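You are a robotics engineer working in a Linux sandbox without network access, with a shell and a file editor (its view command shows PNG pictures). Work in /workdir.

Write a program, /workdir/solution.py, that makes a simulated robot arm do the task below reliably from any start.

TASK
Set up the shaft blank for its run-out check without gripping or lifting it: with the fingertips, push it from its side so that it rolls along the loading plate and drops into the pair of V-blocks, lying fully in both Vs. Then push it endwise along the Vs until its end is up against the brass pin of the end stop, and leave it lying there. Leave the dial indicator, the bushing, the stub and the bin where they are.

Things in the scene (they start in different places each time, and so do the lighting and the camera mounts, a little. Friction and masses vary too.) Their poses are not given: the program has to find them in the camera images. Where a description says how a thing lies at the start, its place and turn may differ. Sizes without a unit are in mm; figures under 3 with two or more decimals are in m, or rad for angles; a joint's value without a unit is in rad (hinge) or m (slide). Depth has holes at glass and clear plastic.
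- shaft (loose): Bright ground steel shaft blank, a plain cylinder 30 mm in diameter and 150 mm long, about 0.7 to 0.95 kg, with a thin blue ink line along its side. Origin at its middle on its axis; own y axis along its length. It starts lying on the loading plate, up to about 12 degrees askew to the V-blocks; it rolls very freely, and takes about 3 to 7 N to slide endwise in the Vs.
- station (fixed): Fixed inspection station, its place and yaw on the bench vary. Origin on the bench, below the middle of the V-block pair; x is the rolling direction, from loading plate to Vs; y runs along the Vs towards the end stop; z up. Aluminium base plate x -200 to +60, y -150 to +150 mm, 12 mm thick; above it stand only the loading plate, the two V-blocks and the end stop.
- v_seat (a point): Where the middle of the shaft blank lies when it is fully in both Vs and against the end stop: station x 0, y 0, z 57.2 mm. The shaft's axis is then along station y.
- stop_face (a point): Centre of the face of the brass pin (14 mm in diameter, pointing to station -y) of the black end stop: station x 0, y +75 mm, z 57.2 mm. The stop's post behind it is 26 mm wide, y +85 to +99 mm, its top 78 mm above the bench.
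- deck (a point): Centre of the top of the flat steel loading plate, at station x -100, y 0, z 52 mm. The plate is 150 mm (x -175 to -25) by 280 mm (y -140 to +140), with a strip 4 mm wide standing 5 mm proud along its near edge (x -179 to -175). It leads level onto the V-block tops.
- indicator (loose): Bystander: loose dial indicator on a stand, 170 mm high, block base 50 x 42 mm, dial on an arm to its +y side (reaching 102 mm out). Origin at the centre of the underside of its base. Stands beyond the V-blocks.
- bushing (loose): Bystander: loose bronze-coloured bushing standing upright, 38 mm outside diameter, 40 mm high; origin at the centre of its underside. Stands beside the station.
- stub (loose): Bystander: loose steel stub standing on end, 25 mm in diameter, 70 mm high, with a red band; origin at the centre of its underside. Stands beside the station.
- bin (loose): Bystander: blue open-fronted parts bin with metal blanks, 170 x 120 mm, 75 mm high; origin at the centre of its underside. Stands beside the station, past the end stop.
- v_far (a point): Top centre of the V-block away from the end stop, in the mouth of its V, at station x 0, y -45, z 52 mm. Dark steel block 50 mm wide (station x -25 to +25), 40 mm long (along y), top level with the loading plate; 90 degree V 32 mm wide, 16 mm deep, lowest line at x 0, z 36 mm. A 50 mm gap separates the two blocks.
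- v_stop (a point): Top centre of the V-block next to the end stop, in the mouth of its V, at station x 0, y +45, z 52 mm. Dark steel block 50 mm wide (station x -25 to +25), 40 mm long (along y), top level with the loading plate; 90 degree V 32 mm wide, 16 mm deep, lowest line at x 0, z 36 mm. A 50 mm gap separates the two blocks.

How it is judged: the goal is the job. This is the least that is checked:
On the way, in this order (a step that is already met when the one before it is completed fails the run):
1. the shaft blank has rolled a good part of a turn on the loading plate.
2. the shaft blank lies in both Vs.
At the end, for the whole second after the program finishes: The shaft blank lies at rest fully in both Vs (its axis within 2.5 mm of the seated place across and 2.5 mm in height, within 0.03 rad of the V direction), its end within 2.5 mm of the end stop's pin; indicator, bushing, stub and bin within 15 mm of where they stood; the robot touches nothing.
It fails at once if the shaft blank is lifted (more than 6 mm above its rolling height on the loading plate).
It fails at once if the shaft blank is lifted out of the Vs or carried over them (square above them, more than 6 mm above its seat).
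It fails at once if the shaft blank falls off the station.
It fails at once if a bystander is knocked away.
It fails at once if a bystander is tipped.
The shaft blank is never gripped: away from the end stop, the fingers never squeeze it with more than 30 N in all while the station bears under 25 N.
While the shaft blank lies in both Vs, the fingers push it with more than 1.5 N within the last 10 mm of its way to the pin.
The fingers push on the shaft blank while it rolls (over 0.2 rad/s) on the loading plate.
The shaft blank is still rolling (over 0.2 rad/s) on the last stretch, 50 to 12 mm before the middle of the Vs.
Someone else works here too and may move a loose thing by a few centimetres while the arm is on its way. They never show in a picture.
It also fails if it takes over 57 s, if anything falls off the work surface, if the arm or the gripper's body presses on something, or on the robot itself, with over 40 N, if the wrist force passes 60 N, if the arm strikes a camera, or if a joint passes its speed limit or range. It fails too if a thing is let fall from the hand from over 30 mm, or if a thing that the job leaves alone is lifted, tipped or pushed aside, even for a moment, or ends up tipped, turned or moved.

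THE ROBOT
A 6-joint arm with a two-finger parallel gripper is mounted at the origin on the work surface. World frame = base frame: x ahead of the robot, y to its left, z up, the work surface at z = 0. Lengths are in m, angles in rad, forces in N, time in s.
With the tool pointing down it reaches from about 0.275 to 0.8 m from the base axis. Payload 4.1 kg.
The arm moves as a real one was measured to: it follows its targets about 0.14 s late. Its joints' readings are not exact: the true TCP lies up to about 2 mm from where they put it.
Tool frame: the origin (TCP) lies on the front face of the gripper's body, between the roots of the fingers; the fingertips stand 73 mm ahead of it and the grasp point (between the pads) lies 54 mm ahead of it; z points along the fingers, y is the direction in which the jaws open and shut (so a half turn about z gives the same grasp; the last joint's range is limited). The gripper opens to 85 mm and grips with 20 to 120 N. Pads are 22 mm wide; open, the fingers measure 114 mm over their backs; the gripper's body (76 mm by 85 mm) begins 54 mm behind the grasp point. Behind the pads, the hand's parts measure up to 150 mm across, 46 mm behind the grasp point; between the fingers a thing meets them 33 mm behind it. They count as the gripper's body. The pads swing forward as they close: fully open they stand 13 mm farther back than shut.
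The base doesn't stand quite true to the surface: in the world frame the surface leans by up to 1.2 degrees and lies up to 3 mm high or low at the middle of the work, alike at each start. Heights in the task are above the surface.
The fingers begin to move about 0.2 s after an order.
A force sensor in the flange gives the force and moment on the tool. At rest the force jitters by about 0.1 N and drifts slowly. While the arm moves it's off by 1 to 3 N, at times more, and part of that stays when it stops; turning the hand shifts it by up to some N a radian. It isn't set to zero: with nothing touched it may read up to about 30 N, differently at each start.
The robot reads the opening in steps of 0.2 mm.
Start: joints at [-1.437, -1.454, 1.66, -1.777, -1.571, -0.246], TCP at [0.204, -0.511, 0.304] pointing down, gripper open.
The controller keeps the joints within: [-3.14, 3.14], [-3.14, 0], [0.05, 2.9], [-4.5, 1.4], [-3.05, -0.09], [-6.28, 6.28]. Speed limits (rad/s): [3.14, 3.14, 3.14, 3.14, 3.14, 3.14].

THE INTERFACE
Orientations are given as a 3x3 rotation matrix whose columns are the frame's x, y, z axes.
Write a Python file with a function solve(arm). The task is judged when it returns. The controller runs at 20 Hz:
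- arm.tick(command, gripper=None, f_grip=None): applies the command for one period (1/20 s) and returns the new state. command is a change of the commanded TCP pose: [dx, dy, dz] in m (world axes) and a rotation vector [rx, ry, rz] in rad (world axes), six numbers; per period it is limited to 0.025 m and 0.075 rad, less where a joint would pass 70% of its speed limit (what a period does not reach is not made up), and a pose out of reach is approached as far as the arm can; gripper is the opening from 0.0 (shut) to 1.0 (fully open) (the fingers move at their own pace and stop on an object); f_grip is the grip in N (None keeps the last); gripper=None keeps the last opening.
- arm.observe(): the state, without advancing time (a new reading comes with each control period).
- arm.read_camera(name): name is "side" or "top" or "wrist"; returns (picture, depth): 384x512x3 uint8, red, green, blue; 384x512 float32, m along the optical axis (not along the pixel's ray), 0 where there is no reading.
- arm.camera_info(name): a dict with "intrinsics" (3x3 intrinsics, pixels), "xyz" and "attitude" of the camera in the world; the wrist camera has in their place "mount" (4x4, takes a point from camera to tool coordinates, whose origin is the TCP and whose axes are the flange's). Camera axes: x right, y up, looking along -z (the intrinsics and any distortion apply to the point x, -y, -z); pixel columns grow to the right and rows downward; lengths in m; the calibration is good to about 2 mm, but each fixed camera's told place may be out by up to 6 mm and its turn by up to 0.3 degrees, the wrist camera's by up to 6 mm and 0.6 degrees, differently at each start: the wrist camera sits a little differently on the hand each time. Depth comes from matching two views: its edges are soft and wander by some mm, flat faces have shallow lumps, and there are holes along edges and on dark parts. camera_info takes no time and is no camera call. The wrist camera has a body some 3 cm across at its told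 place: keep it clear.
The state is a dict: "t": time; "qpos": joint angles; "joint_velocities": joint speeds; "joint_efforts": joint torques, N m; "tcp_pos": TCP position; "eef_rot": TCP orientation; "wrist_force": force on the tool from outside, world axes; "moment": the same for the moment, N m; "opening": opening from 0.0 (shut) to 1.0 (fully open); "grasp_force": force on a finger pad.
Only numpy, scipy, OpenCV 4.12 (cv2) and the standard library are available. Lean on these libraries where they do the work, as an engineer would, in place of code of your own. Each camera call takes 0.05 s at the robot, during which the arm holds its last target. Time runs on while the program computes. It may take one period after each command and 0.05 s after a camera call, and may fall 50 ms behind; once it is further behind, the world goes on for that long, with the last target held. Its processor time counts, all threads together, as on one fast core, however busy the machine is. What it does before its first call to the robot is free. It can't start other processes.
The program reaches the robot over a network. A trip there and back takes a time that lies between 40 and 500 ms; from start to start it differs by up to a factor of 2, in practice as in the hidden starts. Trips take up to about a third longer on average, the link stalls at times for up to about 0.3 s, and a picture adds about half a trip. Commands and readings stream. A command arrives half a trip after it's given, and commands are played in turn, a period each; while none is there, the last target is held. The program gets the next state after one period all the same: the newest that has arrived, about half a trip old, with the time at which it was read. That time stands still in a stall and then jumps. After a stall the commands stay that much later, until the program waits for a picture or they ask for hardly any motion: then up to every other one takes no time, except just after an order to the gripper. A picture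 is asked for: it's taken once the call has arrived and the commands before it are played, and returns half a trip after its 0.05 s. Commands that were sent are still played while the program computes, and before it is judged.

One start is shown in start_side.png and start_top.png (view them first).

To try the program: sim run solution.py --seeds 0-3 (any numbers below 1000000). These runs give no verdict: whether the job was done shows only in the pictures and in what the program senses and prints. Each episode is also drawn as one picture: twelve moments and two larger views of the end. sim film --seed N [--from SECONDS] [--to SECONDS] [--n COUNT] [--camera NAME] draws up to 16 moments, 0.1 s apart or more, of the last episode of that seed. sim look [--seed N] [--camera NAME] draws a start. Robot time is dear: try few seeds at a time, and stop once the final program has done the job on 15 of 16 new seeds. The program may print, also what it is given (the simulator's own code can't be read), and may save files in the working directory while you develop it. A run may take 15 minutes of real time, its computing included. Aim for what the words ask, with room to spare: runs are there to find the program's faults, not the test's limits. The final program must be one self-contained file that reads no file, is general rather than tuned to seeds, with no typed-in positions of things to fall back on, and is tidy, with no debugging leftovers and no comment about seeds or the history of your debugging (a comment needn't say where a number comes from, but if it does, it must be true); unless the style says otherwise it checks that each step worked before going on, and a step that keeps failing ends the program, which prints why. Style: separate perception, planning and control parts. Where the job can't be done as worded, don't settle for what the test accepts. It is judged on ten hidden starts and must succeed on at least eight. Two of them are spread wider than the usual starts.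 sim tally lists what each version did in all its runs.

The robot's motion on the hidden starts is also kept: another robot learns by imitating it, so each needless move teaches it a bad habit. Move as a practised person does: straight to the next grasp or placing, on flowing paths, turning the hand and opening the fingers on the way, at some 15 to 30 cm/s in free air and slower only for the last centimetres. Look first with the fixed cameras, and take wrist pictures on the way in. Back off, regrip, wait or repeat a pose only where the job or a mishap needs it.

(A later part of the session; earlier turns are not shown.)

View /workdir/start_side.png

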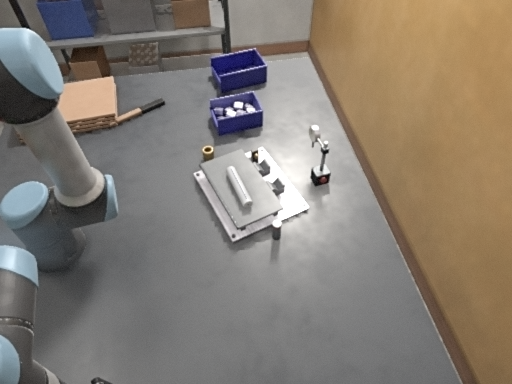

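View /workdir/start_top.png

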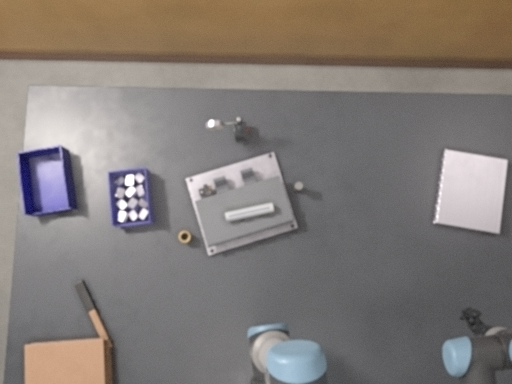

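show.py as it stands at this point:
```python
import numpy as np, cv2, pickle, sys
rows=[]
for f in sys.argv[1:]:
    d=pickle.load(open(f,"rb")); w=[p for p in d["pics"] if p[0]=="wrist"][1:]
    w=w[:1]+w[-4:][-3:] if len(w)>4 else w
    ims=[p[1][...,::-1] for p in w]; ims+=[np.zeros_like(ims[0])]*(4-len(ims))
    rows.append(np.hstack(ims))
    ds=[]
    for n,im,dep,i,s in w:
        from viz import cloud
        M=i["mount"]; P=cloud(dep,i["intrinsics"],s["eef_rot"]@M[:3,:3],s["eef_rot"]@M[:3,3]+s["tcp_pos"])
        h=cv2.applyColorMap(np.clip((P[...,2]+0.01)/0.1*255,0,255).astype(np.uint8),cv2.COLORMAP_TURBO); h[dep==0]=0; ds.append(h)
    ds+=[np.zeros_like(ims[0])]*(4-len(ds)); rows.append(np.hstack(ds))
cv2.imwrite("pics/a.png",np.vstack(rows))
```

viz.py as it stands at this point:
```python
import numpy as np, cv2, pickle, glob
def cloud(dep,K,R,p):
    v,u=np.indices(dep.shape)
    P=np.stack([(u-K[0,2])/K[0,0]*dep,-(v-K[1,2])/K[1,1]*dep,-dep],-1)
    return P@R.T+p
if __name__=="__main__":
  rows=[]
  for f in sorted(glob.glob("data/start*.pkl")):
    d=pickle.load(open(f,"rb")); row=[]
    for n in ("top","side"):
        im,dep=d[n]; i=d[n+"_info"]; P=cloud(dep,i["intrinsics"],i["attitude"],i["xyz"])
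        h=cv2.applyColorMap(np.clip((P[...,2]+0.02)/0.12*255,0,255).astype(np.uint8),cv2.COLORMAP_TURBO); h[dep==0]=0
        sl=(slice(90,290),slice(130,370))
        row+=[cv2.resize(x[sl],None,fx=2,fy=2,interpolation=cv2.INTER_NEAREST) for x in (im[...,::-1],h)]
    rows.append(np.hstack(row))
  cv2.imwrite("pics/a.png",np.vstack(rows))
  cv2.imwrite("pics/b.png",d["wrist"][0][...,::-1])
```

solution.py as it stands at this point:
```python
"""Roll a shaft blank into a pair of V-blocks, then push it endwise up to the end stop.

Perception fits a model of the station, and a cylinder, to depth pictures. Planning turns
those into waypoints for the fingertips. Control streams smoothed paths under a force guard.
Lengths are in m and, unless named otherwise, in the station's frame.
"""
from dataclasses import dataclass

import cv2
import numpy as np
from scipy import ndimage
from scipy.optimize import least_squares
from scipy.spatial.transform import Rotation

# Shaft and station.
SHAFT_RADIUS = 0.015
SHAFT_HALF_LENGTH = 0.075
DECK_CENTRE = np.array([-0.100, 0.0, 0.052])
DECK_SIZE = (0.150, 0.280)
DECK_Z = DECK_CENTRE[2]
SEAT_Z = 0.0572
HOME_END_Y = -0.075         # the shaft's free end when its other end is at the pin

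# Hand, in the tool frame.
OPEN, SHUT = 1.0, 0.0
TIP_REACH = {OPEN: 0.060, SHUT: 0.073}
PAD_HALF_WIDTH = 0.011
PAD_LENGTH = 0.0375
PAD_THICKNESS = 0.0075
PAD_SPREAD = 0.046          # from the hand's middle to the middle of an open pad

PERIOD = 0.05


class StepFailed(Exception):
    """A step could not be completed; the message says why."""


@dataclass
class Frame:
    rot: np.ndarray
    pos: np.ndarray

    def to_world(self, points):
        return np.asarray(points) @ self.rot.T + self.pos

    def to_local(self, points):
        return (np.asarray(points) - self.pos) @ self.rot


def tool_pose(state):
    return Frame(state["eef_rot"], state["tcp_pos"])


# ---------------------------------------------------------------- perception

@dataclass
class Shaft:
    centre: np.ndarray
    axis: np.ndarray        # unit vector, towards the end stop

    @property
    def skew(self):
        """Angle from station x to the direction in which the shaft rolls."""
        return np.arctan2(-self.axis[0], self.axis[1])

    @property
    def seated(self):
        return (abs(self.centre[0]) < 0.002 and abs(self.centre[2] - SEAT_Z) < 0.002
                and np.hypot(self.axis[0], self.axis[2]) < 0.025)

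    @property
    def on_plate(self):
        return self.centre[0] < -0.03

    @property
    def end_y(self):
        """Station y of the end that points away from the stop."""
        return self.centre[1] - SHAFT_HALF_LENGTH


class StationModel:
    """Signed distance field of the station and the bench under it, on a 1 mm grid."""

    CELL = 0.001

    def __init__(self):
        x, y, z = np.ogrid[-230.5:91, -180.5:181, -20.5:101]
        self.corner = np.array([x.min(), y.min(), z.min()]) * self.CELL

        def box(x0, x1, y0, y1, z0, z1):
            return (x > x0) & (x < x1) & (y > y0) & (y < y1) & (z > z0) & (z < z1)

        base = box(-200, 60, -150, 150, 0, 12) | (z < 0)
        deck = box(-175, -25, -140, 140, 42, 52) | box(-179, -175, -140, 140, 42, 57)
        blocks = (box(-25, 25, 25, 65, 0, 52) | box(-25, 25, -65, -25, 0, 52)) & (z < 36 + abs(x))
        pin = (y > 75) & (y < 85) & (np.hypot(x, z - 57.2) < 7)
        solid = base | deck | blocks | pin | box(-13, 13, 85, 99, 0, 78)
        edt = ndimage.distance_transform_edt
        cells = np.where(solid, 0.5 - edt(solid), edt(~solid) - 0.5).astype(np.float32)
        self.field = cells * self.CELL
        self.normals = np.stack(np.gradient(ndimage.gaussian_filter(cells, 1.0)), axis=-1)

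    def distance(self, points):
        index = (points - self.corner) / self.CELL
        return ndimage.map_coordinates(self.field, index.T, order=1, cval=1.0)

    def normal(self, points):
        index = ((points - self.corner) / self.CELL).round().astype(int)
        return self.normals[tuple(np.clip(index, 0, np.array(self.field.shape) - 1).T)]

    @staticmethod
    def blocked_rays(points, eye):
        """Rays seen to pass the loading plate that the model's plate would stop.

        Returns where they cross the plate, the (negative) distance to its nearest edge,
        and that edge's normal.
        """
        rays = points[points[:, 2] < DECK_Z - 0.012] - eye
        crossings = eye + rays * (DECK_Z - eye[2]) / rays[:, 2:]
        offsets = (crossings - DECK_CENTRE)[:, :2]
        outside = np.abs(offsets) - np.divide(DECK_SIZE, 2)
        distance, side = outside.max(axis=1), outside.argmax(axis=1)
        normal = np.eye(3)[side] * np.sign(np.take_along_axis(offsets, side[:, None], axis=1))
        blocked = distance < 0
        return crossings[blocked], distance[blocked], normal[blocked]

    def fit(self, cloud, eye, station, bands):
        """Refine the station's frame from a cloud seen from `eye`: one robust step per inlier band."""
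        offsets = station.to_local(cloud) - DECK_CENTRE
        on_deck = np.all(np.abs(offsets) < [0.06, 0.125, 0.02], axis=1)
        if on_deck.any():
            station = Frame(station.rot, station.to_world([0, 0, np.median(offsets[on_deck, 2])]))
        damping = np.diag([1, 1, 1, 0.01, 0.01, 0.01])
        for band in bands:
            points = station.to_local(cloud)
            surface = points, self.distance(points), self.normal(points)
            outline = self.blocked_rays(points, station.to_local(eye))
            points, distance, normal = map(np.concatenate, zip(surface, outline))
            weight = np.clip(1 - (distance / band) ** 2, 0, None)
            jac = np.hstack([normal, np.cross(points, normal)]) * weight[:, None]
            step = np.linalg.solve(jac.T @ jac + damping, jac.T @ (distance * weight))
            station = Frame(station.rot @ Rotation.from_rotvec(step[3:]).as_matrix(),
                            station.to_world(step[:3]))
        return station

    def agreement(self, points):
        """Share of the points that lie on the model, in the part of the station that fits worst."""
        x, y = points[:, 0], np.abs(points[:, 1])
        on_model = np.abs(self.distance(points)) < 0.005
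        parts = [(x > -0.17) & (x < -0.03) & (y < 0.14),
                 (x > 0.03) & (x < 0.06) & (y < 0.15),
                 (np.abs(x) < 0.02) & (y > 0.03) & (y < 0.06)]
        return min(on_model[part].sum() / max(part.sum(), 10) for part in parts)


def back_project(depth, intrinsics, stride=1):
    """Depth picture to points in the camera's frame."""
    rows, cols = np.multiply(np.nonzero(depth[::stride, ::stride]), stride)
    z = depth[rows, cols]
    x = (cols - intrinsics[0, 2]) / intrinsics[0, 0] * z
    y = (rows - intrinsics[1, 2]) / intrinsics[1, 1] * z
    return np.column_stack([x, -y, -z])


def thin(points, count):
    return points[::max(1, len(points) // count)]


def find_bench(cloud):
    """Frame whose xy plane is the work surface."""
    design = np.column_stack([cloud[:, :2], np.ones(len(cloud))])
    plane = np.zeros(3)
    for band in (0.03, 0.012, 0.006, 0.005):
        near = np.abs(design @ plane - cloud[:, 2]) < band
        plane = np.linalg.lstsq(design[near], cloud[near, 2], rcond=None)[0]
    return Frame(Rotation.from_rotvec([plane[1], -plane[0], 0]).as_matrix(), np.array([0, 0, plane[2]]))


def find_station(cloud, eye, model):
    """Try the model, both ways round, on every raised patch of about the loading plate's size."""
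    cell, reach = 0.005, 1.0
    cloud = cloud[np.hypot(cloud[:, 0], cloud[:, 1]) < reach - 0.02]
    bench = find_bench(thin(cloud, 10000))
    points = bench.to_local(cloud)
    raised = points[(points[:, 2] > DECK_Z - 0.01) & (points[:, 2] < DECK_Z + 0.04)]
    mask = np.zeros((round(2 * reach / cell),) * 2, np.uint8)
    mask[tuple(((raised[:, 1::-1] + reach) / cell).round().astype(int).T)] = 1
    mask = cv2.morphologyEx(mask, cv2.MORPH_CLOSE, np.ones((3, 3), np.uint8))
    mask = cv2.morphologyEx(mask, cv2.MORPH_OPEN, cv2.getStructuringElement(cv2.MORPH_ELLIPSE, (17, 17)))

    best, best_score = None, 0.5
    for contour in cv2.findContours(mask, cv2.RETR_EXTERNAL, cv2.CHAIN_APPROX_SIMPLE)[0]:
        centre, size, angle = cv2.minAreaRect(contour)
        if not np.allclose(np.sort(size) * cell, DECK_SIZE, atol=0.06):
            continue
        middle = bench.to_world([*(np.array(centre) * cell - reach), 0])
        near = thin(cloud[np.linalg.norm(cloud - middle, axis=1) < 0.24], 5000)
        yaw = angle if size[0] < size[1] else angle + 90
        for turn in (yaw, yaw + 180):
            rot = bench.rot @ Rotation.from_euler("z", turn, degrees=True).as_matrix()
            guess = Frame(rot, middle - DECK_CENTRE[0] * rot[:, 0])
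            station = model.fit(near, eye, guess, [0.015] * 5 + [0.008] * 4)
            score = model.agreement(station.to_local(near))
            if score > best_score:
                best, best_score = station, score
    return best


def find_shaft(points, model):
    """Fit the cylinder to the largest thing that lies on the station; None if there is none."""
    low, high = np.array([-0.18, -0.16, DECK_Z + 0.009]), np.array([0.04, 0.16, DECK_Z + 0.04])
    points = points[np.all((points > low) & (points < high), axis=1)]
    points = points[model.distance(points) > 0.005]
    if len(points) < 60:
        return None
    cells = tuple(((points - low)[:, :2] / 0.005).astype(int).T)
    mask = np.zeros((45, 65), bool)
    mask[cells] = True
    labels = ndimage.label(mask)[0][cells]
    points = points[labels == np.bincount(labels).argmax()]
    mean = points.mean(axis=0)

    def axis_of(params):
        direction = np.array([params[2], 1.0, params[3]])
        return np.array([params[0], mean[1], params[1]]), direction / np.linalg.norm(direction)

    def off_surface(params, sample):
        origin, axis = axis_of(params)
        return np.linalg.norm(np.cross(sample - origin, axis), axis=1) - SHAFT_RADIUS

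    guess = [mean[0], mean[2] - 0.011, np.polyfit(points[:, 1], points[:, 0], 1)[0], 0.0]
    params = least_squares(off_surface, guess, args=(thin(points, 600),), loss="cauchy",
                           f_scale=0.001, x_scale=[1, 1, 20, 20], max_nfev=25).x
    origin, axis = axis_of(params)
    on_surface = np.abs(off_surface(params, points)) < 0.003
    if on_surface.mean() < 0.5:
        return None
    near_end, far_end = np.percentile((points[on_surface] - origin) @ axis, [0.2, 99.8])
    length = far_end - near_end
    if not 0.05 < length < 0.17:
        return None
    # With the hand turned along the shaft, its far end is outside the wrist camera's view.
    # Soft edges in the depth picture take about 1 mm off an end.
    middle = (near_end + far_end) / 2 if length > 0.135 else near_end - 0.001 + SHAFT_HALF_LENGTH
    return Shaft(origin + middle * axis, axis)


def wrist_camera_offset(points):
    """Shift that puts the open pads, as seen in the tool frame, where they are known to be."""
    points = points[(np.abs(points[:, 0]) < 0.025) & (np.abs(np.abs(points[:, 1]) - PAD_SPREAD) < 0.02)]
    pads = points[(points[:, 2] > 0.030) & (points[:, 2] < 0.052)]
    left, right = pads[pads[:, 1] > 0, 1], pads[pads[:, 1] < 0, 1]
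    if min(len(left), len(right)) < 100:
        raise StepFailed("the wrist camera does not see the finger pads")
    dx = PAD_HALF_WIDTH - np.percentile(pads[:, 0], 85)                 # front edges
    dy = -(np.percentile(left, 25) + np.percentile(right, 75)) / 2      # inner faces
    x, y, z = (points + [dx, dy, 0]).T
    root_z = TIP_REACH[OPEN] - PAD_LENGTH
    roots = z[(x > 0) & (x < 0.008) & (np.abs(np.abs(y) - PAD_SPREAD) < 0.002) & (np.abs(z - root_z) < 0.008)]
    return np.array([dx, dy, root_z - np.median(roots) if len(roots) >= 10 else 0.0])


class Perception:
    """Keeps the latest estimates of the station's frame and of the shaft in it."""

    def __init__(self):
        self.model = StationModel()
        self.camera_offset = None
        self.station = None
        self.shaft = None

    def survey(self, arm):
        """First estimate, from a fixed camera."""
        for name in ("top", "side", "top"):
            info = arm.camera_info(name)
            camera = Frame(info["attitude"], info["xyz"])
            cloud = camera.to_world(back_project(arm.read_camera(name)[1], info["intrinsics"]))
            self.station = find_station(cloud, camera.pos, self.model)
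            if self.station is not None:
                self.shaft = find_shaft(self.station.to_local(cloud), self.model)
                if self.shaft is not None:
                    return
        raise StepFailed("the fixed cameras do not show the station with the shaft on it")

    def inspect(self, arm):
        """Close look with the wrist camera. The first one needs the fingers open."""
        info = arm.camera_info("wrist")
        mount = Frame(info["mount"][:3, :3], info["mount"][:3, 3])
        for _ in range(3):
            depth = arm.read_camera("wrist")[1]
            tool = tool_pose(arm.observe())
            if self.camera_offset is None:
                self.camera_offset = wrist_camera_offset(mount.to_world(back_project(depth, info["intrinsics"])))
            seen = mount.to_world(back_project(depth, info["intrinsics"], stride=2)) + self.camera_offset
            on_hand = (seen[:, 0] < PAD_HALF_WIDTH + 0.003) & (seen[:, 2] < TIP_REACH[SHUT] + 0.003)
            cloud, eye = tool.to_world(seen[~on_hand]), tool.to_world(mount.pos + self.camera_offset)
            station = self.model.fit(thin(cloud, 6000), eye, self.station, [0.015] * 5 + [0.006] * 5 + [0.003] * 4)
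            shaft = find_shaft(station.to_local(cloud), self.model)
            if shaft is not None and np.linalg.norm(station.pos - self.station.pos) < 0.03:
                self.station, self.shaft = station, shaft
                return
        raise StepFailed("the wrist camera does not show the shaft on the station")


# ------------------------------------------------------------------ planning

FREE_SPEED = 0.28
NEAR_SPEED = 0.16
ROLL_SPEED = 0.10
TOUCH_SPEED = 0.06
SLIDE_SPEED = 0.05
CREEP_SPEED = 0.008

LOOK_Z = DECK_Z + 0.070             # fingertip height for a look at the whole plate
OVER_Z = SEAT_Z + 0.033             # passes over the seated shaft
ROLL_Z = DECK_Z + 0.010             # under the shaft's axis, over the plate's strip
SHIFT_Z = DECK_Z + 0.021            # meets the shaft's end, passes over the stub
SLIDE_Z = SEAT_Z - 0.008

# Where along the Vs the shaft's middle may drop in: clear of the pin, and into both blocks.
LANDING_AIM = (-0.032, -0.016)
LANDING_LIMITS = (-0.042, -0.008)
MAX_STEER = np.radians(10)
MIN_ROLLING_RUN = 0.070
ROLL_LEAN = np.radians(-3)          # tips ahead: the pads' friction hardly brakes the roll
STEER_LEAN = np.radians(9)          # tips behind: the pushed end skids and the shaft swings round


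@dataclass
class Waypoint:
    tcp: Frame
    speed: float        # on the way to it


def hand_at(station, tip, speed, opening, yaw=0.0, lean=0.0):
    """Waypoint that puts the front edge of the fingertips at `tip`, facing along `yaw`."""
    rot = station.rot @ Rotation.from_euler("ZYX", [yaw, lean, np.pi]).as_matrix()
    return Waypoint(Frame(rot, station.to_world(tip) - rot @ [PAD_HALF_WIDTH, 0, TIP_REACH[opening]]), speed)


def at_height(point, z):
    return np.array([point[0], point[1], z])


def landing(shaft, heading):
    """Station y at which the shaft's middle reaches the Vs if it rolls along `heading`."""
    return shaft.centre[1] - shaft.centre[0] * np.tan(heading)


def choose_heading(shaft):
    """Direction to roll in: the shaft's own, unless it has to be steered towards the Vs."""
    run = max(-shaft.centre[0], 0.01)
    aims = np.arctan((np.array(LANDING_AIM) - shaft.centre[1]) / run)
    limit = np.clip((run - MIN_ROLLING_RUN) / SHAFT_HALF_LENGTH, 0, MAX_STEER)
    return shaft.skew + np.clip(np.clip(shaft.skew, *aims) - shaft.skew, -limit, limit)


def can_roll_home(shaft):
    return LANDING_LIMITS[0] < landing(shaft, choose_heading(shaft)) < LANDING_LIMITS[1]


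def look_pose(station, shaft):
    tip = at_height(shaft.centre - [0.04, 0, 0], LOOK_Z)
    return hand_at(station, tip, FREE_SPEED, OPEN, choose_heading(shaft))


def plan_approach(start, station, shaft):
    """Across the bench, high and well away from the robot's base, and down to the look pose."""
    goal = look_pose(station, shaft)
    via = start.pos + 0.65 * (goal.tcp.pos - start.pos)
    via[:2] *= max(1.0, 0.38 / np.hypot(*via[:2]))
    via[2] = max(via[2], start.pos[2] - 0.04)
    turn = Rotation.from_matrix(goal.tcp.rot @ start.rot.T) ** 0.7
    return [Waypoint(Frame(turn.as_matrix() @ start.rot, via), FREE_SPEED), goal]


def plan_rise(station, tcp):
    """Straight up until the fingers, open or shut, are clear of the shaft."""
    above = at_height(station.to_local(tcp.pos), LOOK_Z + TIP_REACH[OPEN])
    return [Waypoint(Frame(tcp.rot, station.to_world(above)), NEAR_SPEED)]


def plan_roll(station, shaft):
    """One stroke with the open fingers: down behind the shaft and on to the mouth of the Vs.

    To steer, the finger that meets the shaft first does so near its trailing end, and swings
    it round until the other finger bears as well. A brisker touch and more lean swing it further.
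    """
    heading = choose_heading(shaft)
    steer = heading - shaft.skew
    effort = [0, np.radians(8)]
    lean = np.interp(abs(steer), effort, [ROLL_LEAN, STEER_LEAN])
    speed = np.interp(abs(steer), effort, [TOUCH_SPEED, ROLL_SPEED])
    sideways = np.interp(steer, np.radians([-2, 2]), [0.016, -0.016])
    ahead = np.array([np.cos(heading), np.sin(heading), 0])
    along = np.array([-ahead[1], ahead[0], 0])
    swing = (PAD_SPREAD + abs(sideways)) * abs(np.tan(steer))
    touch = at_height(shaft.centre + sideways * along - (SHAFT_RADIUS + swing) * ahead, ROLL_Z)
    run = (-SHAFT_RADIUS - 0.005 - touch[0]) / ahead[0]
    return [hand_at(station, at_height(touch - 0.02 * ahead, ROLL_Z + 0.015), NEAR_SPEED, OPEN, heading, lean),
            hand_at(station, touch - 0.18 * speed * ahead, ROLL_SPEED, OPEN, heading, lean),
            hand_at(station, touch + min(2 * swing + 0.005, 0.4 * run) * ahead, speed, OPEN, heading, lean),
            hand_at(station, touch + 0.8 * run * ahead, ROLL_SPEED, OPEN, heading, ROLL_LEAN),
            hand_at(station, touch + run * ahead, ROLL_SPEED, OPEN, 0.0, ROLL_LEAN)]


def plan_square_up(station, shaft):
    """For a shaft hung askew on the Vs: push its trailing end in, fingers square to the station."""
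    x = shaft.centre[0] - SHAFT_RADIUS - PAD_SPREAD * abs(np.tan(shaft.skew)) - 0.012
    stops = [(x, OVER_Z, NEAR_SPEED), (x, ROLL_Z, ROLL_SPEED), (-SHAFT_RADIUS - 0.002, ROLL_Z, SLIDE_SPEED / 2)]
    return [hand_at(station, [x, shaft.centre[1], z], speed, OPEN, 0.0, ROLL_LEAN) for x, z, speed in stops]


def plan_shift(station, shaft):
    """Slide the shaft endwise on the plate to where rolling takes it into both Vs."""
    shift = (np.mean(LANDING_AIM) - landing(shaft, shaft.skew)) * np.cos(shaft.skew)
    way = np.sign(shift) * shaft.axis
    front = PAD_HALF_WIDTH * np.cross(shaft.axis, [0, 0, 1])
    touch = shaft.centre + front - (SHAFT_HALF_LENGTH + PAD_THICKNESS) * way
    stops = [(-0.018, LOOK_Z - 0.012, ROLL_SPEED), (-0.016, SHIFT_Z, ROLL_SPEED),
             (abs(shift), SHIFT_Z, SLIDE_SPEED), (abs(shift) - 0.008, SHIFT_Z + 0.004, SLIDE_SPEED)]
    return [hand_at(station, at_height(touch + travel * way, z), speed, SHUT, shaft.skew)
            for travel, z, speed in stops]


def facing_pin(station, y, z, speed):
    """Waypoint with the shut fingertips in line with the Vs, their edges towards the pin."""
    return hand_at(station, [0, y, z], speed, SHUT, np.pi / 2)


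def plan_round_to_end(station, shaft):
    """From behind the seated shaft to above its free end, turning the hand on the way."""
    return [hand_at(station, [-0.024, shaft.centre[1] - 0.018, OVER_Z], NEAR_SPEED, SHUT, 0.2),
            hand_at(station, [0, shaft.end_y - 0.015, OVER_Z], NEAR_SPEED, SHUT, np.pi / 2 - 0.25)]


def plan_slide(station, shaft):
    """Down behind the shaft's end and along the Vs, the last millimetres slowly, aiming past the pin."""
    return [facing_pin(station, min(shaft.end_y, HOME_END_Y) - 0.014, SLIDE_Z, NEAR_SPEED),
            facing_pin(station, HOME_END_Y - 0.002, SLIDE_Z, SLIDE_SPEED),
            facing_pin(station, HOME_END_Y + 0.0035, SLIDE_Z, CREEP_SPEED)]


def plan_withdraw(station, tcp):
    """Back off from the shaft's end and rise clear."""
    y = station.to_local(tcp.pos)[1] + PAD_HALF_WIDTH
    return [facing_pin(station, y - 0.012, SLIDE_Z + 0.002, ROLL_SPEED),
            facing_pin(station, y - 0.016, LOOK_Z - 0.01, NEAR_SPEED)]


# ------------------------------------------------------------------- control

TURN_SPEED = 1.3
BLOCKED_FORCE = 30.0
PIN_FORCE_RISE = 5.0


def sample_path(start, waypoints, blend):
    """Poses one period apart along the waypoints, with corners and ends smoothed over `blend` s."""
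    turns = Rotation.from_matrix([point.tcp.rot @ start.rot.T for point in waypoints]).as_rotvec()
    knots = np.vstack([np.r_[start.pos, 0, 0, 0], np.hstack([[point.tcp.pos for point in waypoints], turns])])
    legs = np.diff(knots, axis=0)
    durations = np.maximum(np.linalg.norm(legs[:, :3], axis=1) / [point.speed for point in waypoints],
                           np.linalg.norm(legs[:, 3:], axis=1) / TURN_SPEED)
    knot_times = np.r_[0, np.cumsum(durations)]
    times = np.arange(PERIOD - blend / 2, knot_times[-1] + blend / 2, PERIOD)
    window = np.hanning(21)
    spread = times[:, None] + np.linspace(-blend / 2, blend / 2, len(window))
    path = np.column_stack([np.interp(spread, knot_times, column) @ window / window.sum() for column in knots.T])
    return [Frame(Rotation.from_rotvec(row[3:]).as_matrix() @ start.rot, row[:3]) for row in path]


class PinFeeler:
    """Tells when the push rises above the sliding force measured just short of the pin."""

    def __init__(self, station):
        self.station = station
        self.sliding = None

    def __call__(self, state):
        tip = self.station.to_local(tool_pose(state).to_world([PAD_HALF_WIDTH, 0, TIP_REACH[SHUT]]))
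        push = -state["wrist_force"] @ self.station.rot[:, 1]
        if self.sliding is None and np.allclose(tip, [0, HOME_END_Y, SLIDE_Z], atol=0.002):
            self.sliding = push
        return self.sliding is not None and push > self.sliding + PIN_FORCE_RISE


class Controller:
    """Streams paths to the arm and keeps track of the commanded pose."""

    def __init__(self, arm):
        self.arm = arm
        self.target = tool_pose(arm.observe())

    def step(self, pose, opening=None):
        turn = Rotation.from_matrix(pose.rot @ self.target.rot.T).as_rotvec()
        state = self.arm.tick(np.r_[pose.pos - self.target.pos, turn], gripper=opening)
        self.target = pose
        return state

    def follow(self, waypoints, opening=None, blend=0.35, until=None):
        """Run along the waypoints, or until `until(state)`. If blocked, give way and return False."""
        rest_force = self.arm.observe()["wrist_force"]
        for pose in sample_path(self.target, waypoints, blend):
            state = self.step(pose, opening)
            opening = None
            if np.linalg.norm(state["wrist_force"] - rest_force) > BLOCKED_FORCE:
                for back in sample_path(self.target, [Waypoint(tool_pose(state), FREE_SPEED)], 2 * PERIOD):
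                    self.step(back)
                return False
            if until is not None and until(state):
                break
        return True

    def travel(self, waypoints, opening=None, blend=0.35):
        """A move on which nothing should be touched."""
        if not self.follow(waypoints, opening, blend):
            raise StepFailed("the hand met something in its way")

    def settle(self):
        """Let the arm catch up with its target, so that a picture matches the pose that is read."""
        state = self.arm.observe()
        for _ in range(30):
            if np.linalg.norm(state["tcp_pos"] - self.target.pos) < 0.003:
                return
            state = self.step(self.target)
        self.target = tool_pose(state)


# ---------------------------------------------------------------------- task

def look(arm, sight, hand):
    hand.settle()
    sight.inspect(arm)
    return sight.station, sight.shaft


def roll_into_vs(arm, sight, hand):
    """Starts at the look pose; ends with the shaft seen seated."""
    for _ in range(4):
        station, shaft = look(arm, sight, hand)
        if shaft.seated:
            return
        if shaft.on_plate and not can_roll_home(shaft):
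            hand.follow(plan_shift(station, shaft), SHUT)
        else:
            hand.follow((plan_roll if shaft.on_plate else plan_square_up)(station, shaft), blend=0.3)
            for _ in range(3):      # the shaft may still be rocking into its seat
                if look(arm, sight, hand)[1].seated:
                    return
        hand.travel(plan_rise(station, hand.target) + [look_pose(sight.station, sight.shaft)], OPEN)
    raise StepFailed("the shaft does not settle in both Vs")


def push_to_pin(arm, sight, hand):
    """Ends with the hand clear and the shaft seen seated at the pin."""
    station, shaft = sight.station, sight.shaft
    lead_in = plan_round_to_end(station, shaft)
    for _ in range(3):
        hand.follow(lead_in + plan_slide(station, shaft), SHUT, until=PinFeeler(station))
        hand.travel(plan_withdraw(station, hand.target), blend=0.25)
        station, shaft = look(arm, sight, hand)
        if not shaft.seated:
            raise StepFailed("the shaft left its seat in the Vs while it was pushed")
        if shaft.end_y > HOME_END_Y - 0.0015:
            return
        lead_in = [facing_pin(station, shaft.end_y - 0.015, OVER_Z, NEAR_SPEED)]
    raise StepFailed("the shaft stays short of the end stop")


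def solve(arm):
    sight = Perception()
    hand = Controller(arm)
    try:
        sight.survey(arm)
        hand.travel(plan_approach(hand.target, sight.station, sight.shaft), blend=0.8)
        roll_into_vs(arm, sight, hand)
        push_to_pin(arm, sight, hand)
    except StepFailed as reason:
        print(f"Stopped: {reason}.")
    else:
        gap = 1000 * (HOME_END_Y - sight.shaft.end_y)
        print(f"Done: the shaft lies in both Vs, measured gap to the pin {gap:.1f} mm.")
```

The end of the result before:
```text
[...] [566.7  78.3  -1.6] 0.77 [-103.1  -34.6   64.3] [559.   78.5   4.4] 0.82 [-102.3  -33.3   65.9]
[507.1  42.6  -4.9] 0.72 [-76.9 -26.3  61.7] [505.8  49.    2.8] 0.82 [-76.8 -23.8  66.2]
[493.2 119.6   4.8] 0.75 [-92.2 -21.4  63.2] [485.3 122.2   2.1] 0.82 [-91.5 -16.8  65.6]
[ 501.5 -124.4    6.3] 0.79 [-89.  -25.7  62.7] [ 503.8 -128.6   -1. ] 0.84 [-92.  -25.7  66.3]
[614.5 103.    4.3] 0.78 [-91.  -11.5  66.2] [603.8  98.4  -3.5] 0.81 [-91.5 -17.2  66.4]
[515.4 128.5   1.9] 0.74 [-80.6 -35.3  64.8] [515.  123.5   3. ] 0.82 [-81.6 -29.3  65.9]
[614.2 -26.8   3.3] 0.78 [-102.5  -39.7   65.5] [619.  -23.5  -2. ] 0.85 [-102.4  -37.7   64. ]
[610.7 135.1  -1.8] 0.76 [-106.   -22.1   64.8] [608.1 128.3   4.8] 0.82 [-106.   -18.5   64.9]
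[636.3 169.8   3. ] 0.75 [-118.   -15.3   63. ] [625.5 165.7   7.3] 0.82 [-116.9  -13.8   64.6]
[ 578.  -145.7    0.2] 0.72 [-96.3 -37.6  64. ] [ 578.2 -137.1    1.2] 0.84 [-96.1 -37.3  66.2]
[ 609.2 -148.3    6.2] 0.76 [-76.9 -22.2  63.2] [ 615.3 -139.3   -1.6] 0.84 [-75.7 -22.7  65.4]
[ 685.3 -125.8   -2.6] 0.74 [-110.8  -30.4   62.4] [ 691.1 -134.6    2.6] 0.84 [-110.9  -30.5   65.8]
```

```bash
cd /workdir; python3 - <<'E'
s=open("solution.py").read()
def rep(a,b):
    global s
    assert s.count(a)==1,a
    s=s.replace(a,b)
rep('''                for back in sample_path(self.target, [Waypoint(tool_pose(state), FREE_SPEED)], 2 * PERIOD):
                    self.step(back)
''','''                self.retreat([Waypoint(tool_pose(state), FREE_SPEED)], blend=2 * PERIOD)
''')
a=s.index("    def travel("); b=s.index("    def settle")
s=s[:a]+'''    def retreat(self, waypoints, opening=None, blend=0.35):
        """Move away from a contact. Unguarded, since the force is meant to change."""
        for pose in sample_path(self.target, waypoints, blend):
            self.step(pose, opening)
            opening = None

'''+s[b:]
rep("hand.travel(plan_rise(station, hand.target) + [look_pose(sight.station, sight.shaft)], OPEN)",
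    "hand.retreat(plan_rise(station, hand.target) + [look_pose(sight.station, sight.shaft)], OPEN, blend=0.5)")
rep("hand.travel(plan_withdraw","hand.retreat(plan_withdraw")
rep('''        hand.travel(plan_approach(hand.target, sight.station, sight.shaft), blend=0.8)
''','''        approach(sight, hand)
''')
rep('''def roll_into_vs(''','''def approach(sight, hand):
    if not hand.follow(plan_approach(hand.target, sight.station, sight.shaft), blend=0.8):
        raise StepFailed("the hand met something on its way to the station")


def roll_into_vs(''')
rep("the pads' friction hardly brakes the roll","the pads' friction brakes the roll less")
rep("a look at the whole plate","a look at the plate")
rep("MIN_ROLLING_RUN = 0.070\n","MIN_ROLLING_RUN = 0.070             # of the way to the Vs, kept free of steering\nRUN_UP_TIME = 0.18                  # of level travel before the fingers meet the shaft\n")
rep("touch - 0.18 * speed","touch - RUN_UP_TIME * speed")
rep('''    x = shaft.centre[0] - SHAFT_RADIUS - PAD_SPREAD * abs(np.tan(shaft.skew)) - 0.012
    stops = [(x, OVER_Z, NEAR_SPEED), (x, ROLL_Z, ROLL_SPEED), (-SHAFT_RADIUS - 0.002, ROLL_Z, SLIDE_SPEED / 2)]
''','''    behind = shaft.centre[0] - SHAFT_RADIUS - PAD_SPREAD * abs(np.tan(shaft.skew)) - 0.012
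    stops = [(behind, OVER_Z, NEAR_SPEED), (behind, ROLL_Z, ROLL_SPEED),
             (-SHAFT_RADIUS - 0.002, ROLL_Z, SLIDE_SPEED / 2)]
''')
rep('''def push_to_pin(arm, sight, hand):
    """Ends with the hand clear and the shaft seen seated at the pin."""
    station, shaft = sight.station, sight.shaft
''','''def push_to_pin(arm, sight, hand):
    """Ends with the hand clear and the shaft seen seated at the pin."""
    station, shaft = sight.station, sight.shaft
    print(f"The shaft lies in both Vs, {1000 * shaft.gap_to_pin:.0f} mm short of the pin.")
''')
rep("if shaft.end_y > HOME_END_Y - 0.0015:","if shaft.gap_to_pin < 0.0015:")
rep('''        return self.centre[1] - SHAFT_HALF_LENGTH
''','''        return self.centre[1] - SHAFT_HALF_LENGTH

    @property
    def gap_to_pin(self):
        return HOME_END_Y - self.end_y
''')
rep('''        gap = 1000 * (HOME_END_Y - sight.shaft.end_y)
        print(f"Done: the shaft lies in both Vs, measured gap to the pin {gap:.1f} mm.")
''','''        print(f"Done: seated, measured gap to the pin {1000 * sight.shaft.gap_to_pin:.1f} mm.")
''')
rep('''        if shaft.seated:
            return
        if shaft.on_plate and''','''        if shaft.seated:
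            return
        if shaft.on_plate and''')
open("solution.py","w").write(s)
E
sim run solution.py --seeds 100-107 | grep -v -E "printed"
```

```text
seed 100: ran (11.17 s, 0.21 s of it while the program computed)
  peaks (forces smoothed over 0.04 s; joint_speed as a share of its limit): {'wrist_N': 24.52, 'joint_speed': 0.46}
    The shaft lies in both Vs, 17 mm short of the pin.
    Done: seated, measured gap to the pin -0.2 mm.
seed 101: ran (11.52 s, 0.2 s of it while the program computed)
  peaks (forces smoothed over 0.04 s; joint_speed as a share of its limit): {'wrist_N': 18.4, 'joint_speed': 0.44}
    The shaft lies in both Vs, 21 mm short of the pin.
    Done: seated, measured gap to the pin 0.2 mm.
seed 102: ran (10.92 s, 0.14 s of it while the program computed)
  peaks (forces smoothed over 0.04 s; joint_speed as a share of its limit): {'wrist_N': 20.55, 'joint_speed': 0.45}
    The shaft lies in both Vs, 25 mm short of the pin.
    Done: seated, measured gap to the pin 0.1 mm.
seed 103: ran (10.72 s, 0.22 s of it while the program computed)
  peaks (forces smoothed over 0.04 s; joint_speed as a share of its limit): {'wrist_N': 17.61, 'joint_speed': 0.42}
    The shaft lies in both Vs, 31 mm short of the pin.
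    Done: seated, measured gap to the pin -0.2 mm.
seed 104: ran (11.15 s, 0.17 s of it while the program computed)
  peaks (forces smoothed over 0.04 s; joint_speed as a share of its limit): {'wrist_N': 18.6, 'joint_speed': 0.46}
    The shaft lies in both Vs, 24 mm short of the pin.
    Done: seated, measured gap to the pin -0.1 mm.
seed 105: ran (11.77 s, 0.15 s of it while the program computed)
  peaks (forces smoothed over 0.04 s; joint_speed as a share of its limit): {'wrist_N': 22.44, 'joint_speed': 0.47}
    The shaft lies in both Vs, 29 mm short of the pin.
    Done: seated, measured gap to the pin -0.3 mm.
seed 106: ran (11.12 s, 0.1 s of it while the program computed)
  peaks (forces smoothed over 0.04 s; joint_speed as a share of its limit): {'wrist_N': 16.95, 'joint_speed': 0.45}
    The shaft lies in both Vs, 42 mm short of the pin.
    Done: seated, measured gap to the pin -0.2 mm.
seed 107: ran (11.63 s, 0.15 s of it while the program computed)
  peaks (forces smoothed over 0.04 s; joint_speed as a share of its limit): {'wrist_N': 16.9, 'joint_speed': 0.44}
    The shaft lies in both Vs, 21 mm short of the pin.
    Done: seated, measured gap to the pin -0.4 mm.
seed 100 drawn, picture: /workdir/pics/film_55_100.png
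seed 101 drawn, picture: /workdir/pics/film_55_101.png
seed 102 drawn, picture: /workdir/pics/film_55_102.png
seed 103 drawn, picture: /workdir/pics/film_55_103.png
seed 104 drawn, picture: /workdir/pics/film_55_104.png
seed 105 drawn, picture: /workdir/pics/film_55_105.png
seed 106 drawn, picture: /workdir/pics/film_55_106.png
seed 107 drawn, picture: /workdir/pics/film_55_107.png
8 run
```

```bash
cd /workdir; sim run solution.py --seeds 108-115 | grep -v -E "printed|drawn"; python3 - <<'E'
import cv2,glob,numpy as np
fs=sorted(glob.glob("pics/film_*_1[01][0-9].png"),key=lambda f:f[-7:])
T=[];S=[]
for f in fs:
    im=cv2.imread(f); t=im[675+90:675+390,600+130:600+500].copy(); cv2.putText(t,f[-7:-4],(5,20),0,.6,(0,255,255),2); T.append(cv2.resize(t,None,fx=1.3,fy=1.3))
    a=im[40:190,90:260]; b=im[450+40:450+190,900+90:900+260]; m=im[40:190,900+90:900+260]
    S.append(cv2.resize(np.hstack([a,b]),None,fx=1.45,fy=1.45))
cv2.imwrite("pics/a.png",np.vstack([np.hstack(T[i:i+4]) for i in range(0,16,4)]))
cv2.imwrite("pics/b.png",np.vstack([np.hstack(S[i:i+4]) for i in range(0,16,4)]))
E
```

View /workdir/pics/a.png

View /workdir/pics/b.png

```text
seed 108: ran (11.37 s, 0.13 s of it while the program computed)
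  peaks (forces smoothed over 0.04 s; joint_speed as a share of its limit): {'wrist_N': 21.85, 'joint_speed': 0.46}
    The shaft lies in both Vs, 23 mm short of the pin.
    Done: seated, measured gap to the pin -0.1 mm.
seed 109: ran (12.03 s, 0.2 s of it while the program computed)
  peaks (forces smoothed over 0.04 s; joint_speed as a share of its limit): {'wrist_N': 19.31, 'joint_speed': 0.46}
    The shaft lies in both Vs, 34 mm short of the pin.
    Done: seated, measured gap to the pin -0.2 mm.
seed 110: ran (11.4 s, 0.18 s of it while the program computed)
  peaks (forces smoothed over 0.04 s; joint_speed as a share of its limit): {'wrist_N': 18.22, 'joint_speed': 0.45}
    The shaft lies in both Vs, 14 mm short of the pin.
    Done: seated, measured gap to the pin -0.1 mm.
seed 111: ran (10.05 s, 0.14 s of it while the program computed)
  peaks (forces smoothed over 0.04 s; joint_speed as a share of its limit): {'wrist_N': 20.26, 'joint_speed': 0.43}
    The shaft lies in both Vs, 23 mm short of the pin.
    Done: seated, measured gap to the pin 0.5 mm.
seed 112: ran (12.02 s, 0.14 s of it while the program computed)
  peaks (forces smoothed over 0.04 s; joint_speed as a share of its limit): {'wrist_N': 26.81, 'joint_speed': 0.47}
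    The shaft lies in both Vs, 33 mm short of the pin.
    Done: seated, measured gap to the pin -0.2 mm.
seed 113: ran (10.99 s, 0.21 s of it while the program computed)
  peaks (forces smoothed over 0.04 s; joint_speed as a share of its limit): {'wrist_N': 18.23, 'joint_speed': 0.45}
    The shaft lies in both Vs, 26 mm short of the pin.
    Done: seated, measured gap to the pin -0.0 mm.
seed 114: ran (10.3 s, 0.1 s of it while the program computed)
  peaks (forces smoothed over 0.04 s; joint_speed as a share of its limit): {'wrist_N': 17.72, 'joint_speed': 0.43}
    The shaft lies in both Vs, 22 mm short of the pin.
    Done: seated, measured gap to the pin 0.1 mm.
seed 115: ran (11.29 s, 0.16 s of it while the program computed)
  peaks (forces smoothed over 0.04 s; joint_speed as a share of its limit): {'wrist_N': 20.06, 'joint_speed': 0.43}
    The shaft lies in both Vs, 36 mm short of the pin.
    Done: seated, measured gap to the pin -0.1 mm.
8 run
```

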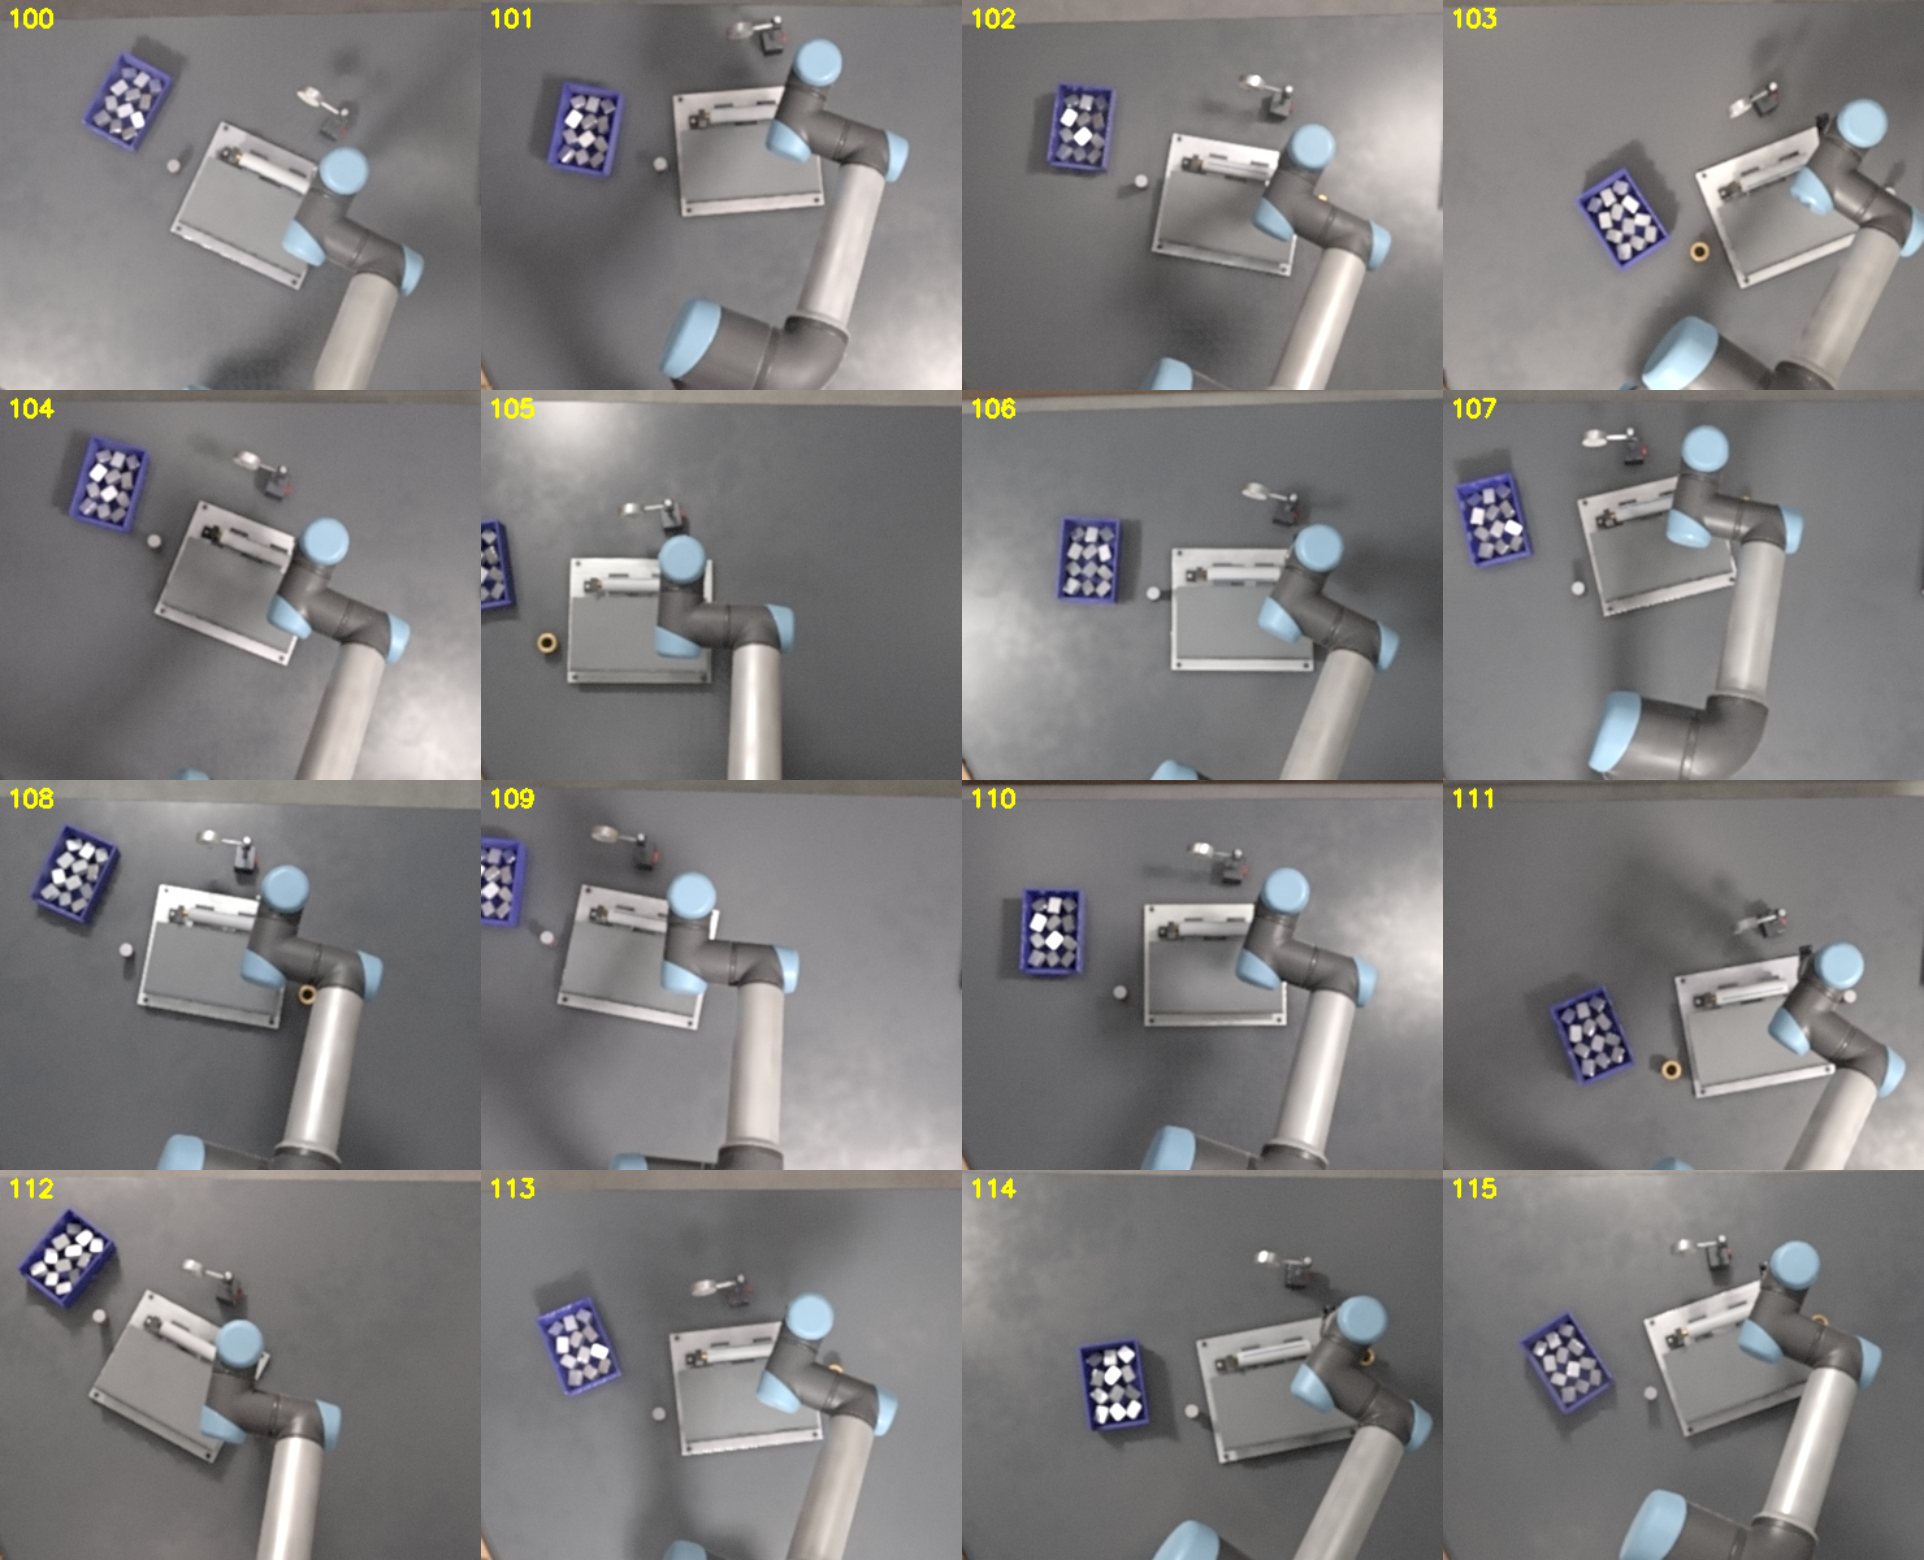

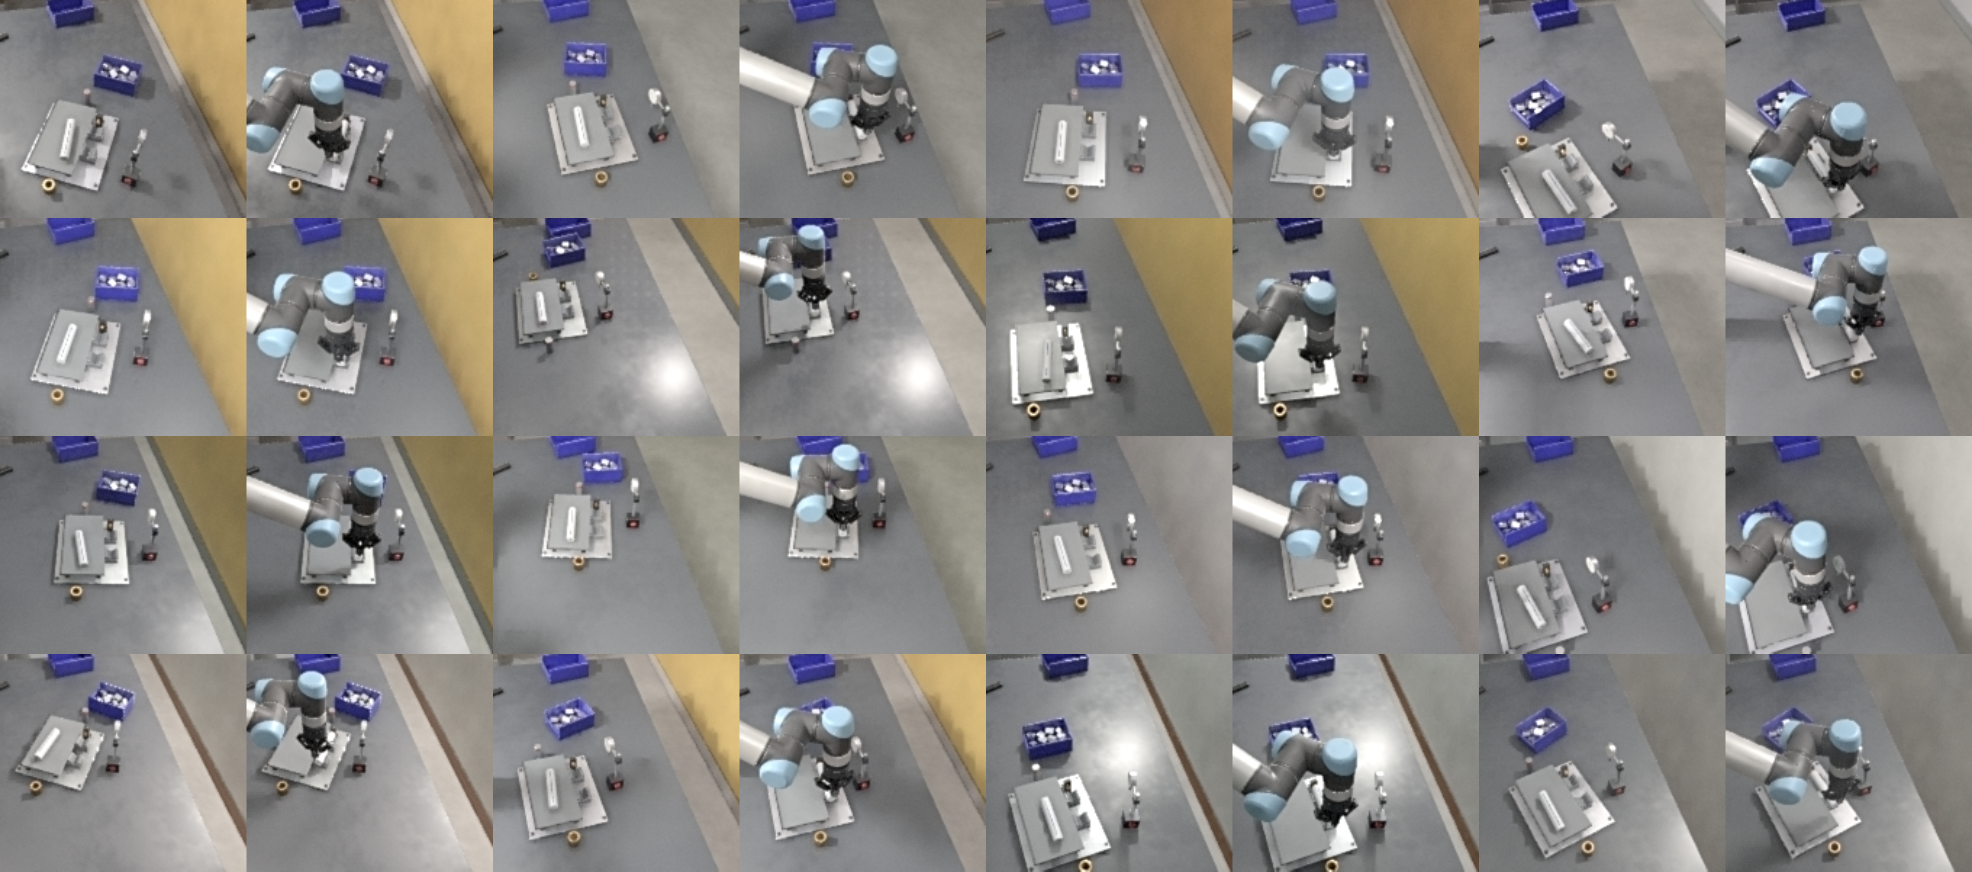

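```bash
cd /workdir; cat > t6.py <<'E'
from solution import *
class A:
    n=0
    def __init__(s): s.p=np.array([.5,0,.12]); s.R=np.diag([1.,-1,-1]); s.mx=np.zeros(2); s.block=False
    def observe(s): return dict(tcp_pos=s.p.copy(),eef_rot=s.R,wrist_force=np.array([40.*(s.block and s.n>8),0,0]))
    def tick(s,c,gripper=None):
        s.n+=1; s.p+=c[:3]; s.R=Rotation.from_rotvec(c[3:]).as_matrix()@s.R; s.mx=np.maximum(s.mx,[np.linalg.norm(c[:3]),np.linalg.norm(c[3:])]); return s.observe()
a=A(); h=Controller(a); st=Frame(np.eye(3),np.array([.6,0,0])); sh=Shaft(np.array([-.1,-.03,.067]),np.array([0,1.,0]))
h.retreat(plan_rise(st,h.target)+[look_pose(st,sh)],OPEN,blend=.5); a.block=True; a.n=0
print(h.follow(plan_square_up(st,sh)),a.mx)
E
python3 t6.py; sim tally; mkdir -p dev && mv t?.py dev*.py f?.py probe*.py proto.py perc.py exp.py ink.py show.py ticks.py viz.py data dev/; rm -rf __pycache__; ls
```

```text
False [0.01017583 0.01105966]
version 1, probe.py: 4 runs, on seeds 0-3; peak wrist force 0 N, highest fall 0 mm, largest shift of a thing to be left alone 0 mm
version 2, proto.py: 2 runs, on seeds 0-1; peak wrist force 7 N, highest fall 2 mm, largest shift of a thing to be left alone 0 mm
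version 3, probe2.py: 20 runs, on seeds 4-23; peak wrist force 0 N, highest fall 0 mm, largest shift of a thing to be left alone 0 mm
version 4, exp.py: 2 runs, on seeds 5,9; peak wrist force 61 N, highest fall 0 mm, largest shift of a thing to be left alone 0 mm
version 5, dev.py: 3 runs, on seeds 5,9,20; peak wrist force 28 N, highest fall 1 mm, largest shift of a thing to be left alone 0 mm
version 6, dev.py: 4 runs, on seeds 5,9,13,21; peak wrist force 32 N, highest fall 1 mm, largest shift of a thing to be left alone 0 mm
version 7, dev.py: 8 runs, on seeds 30-37; peak wrist force 22 N, highest fall 2 mm, largest shift of a thing to be left alone 0 mm
version 8, dev1.py: 2 runs, on seeds 5,9; peak wrist force 24 N, highest fall 1 mm, largest shift of a thing to be left alone 0 mm
version 9, dev2.py: 2 runs, on seeds 13,20; peak wrist force 22 N, highest fall 1 mm, largest shift of a thing to be left alone 0 mm
version 10, solution.py as it stands: 16 runs, on seeds 100-115; peak wrist force 27 N, highest fall 2 mm, largest shift of a thing to be left alone 0 mm
dev
pics
solution.py
start_side.png
start_top.png
```

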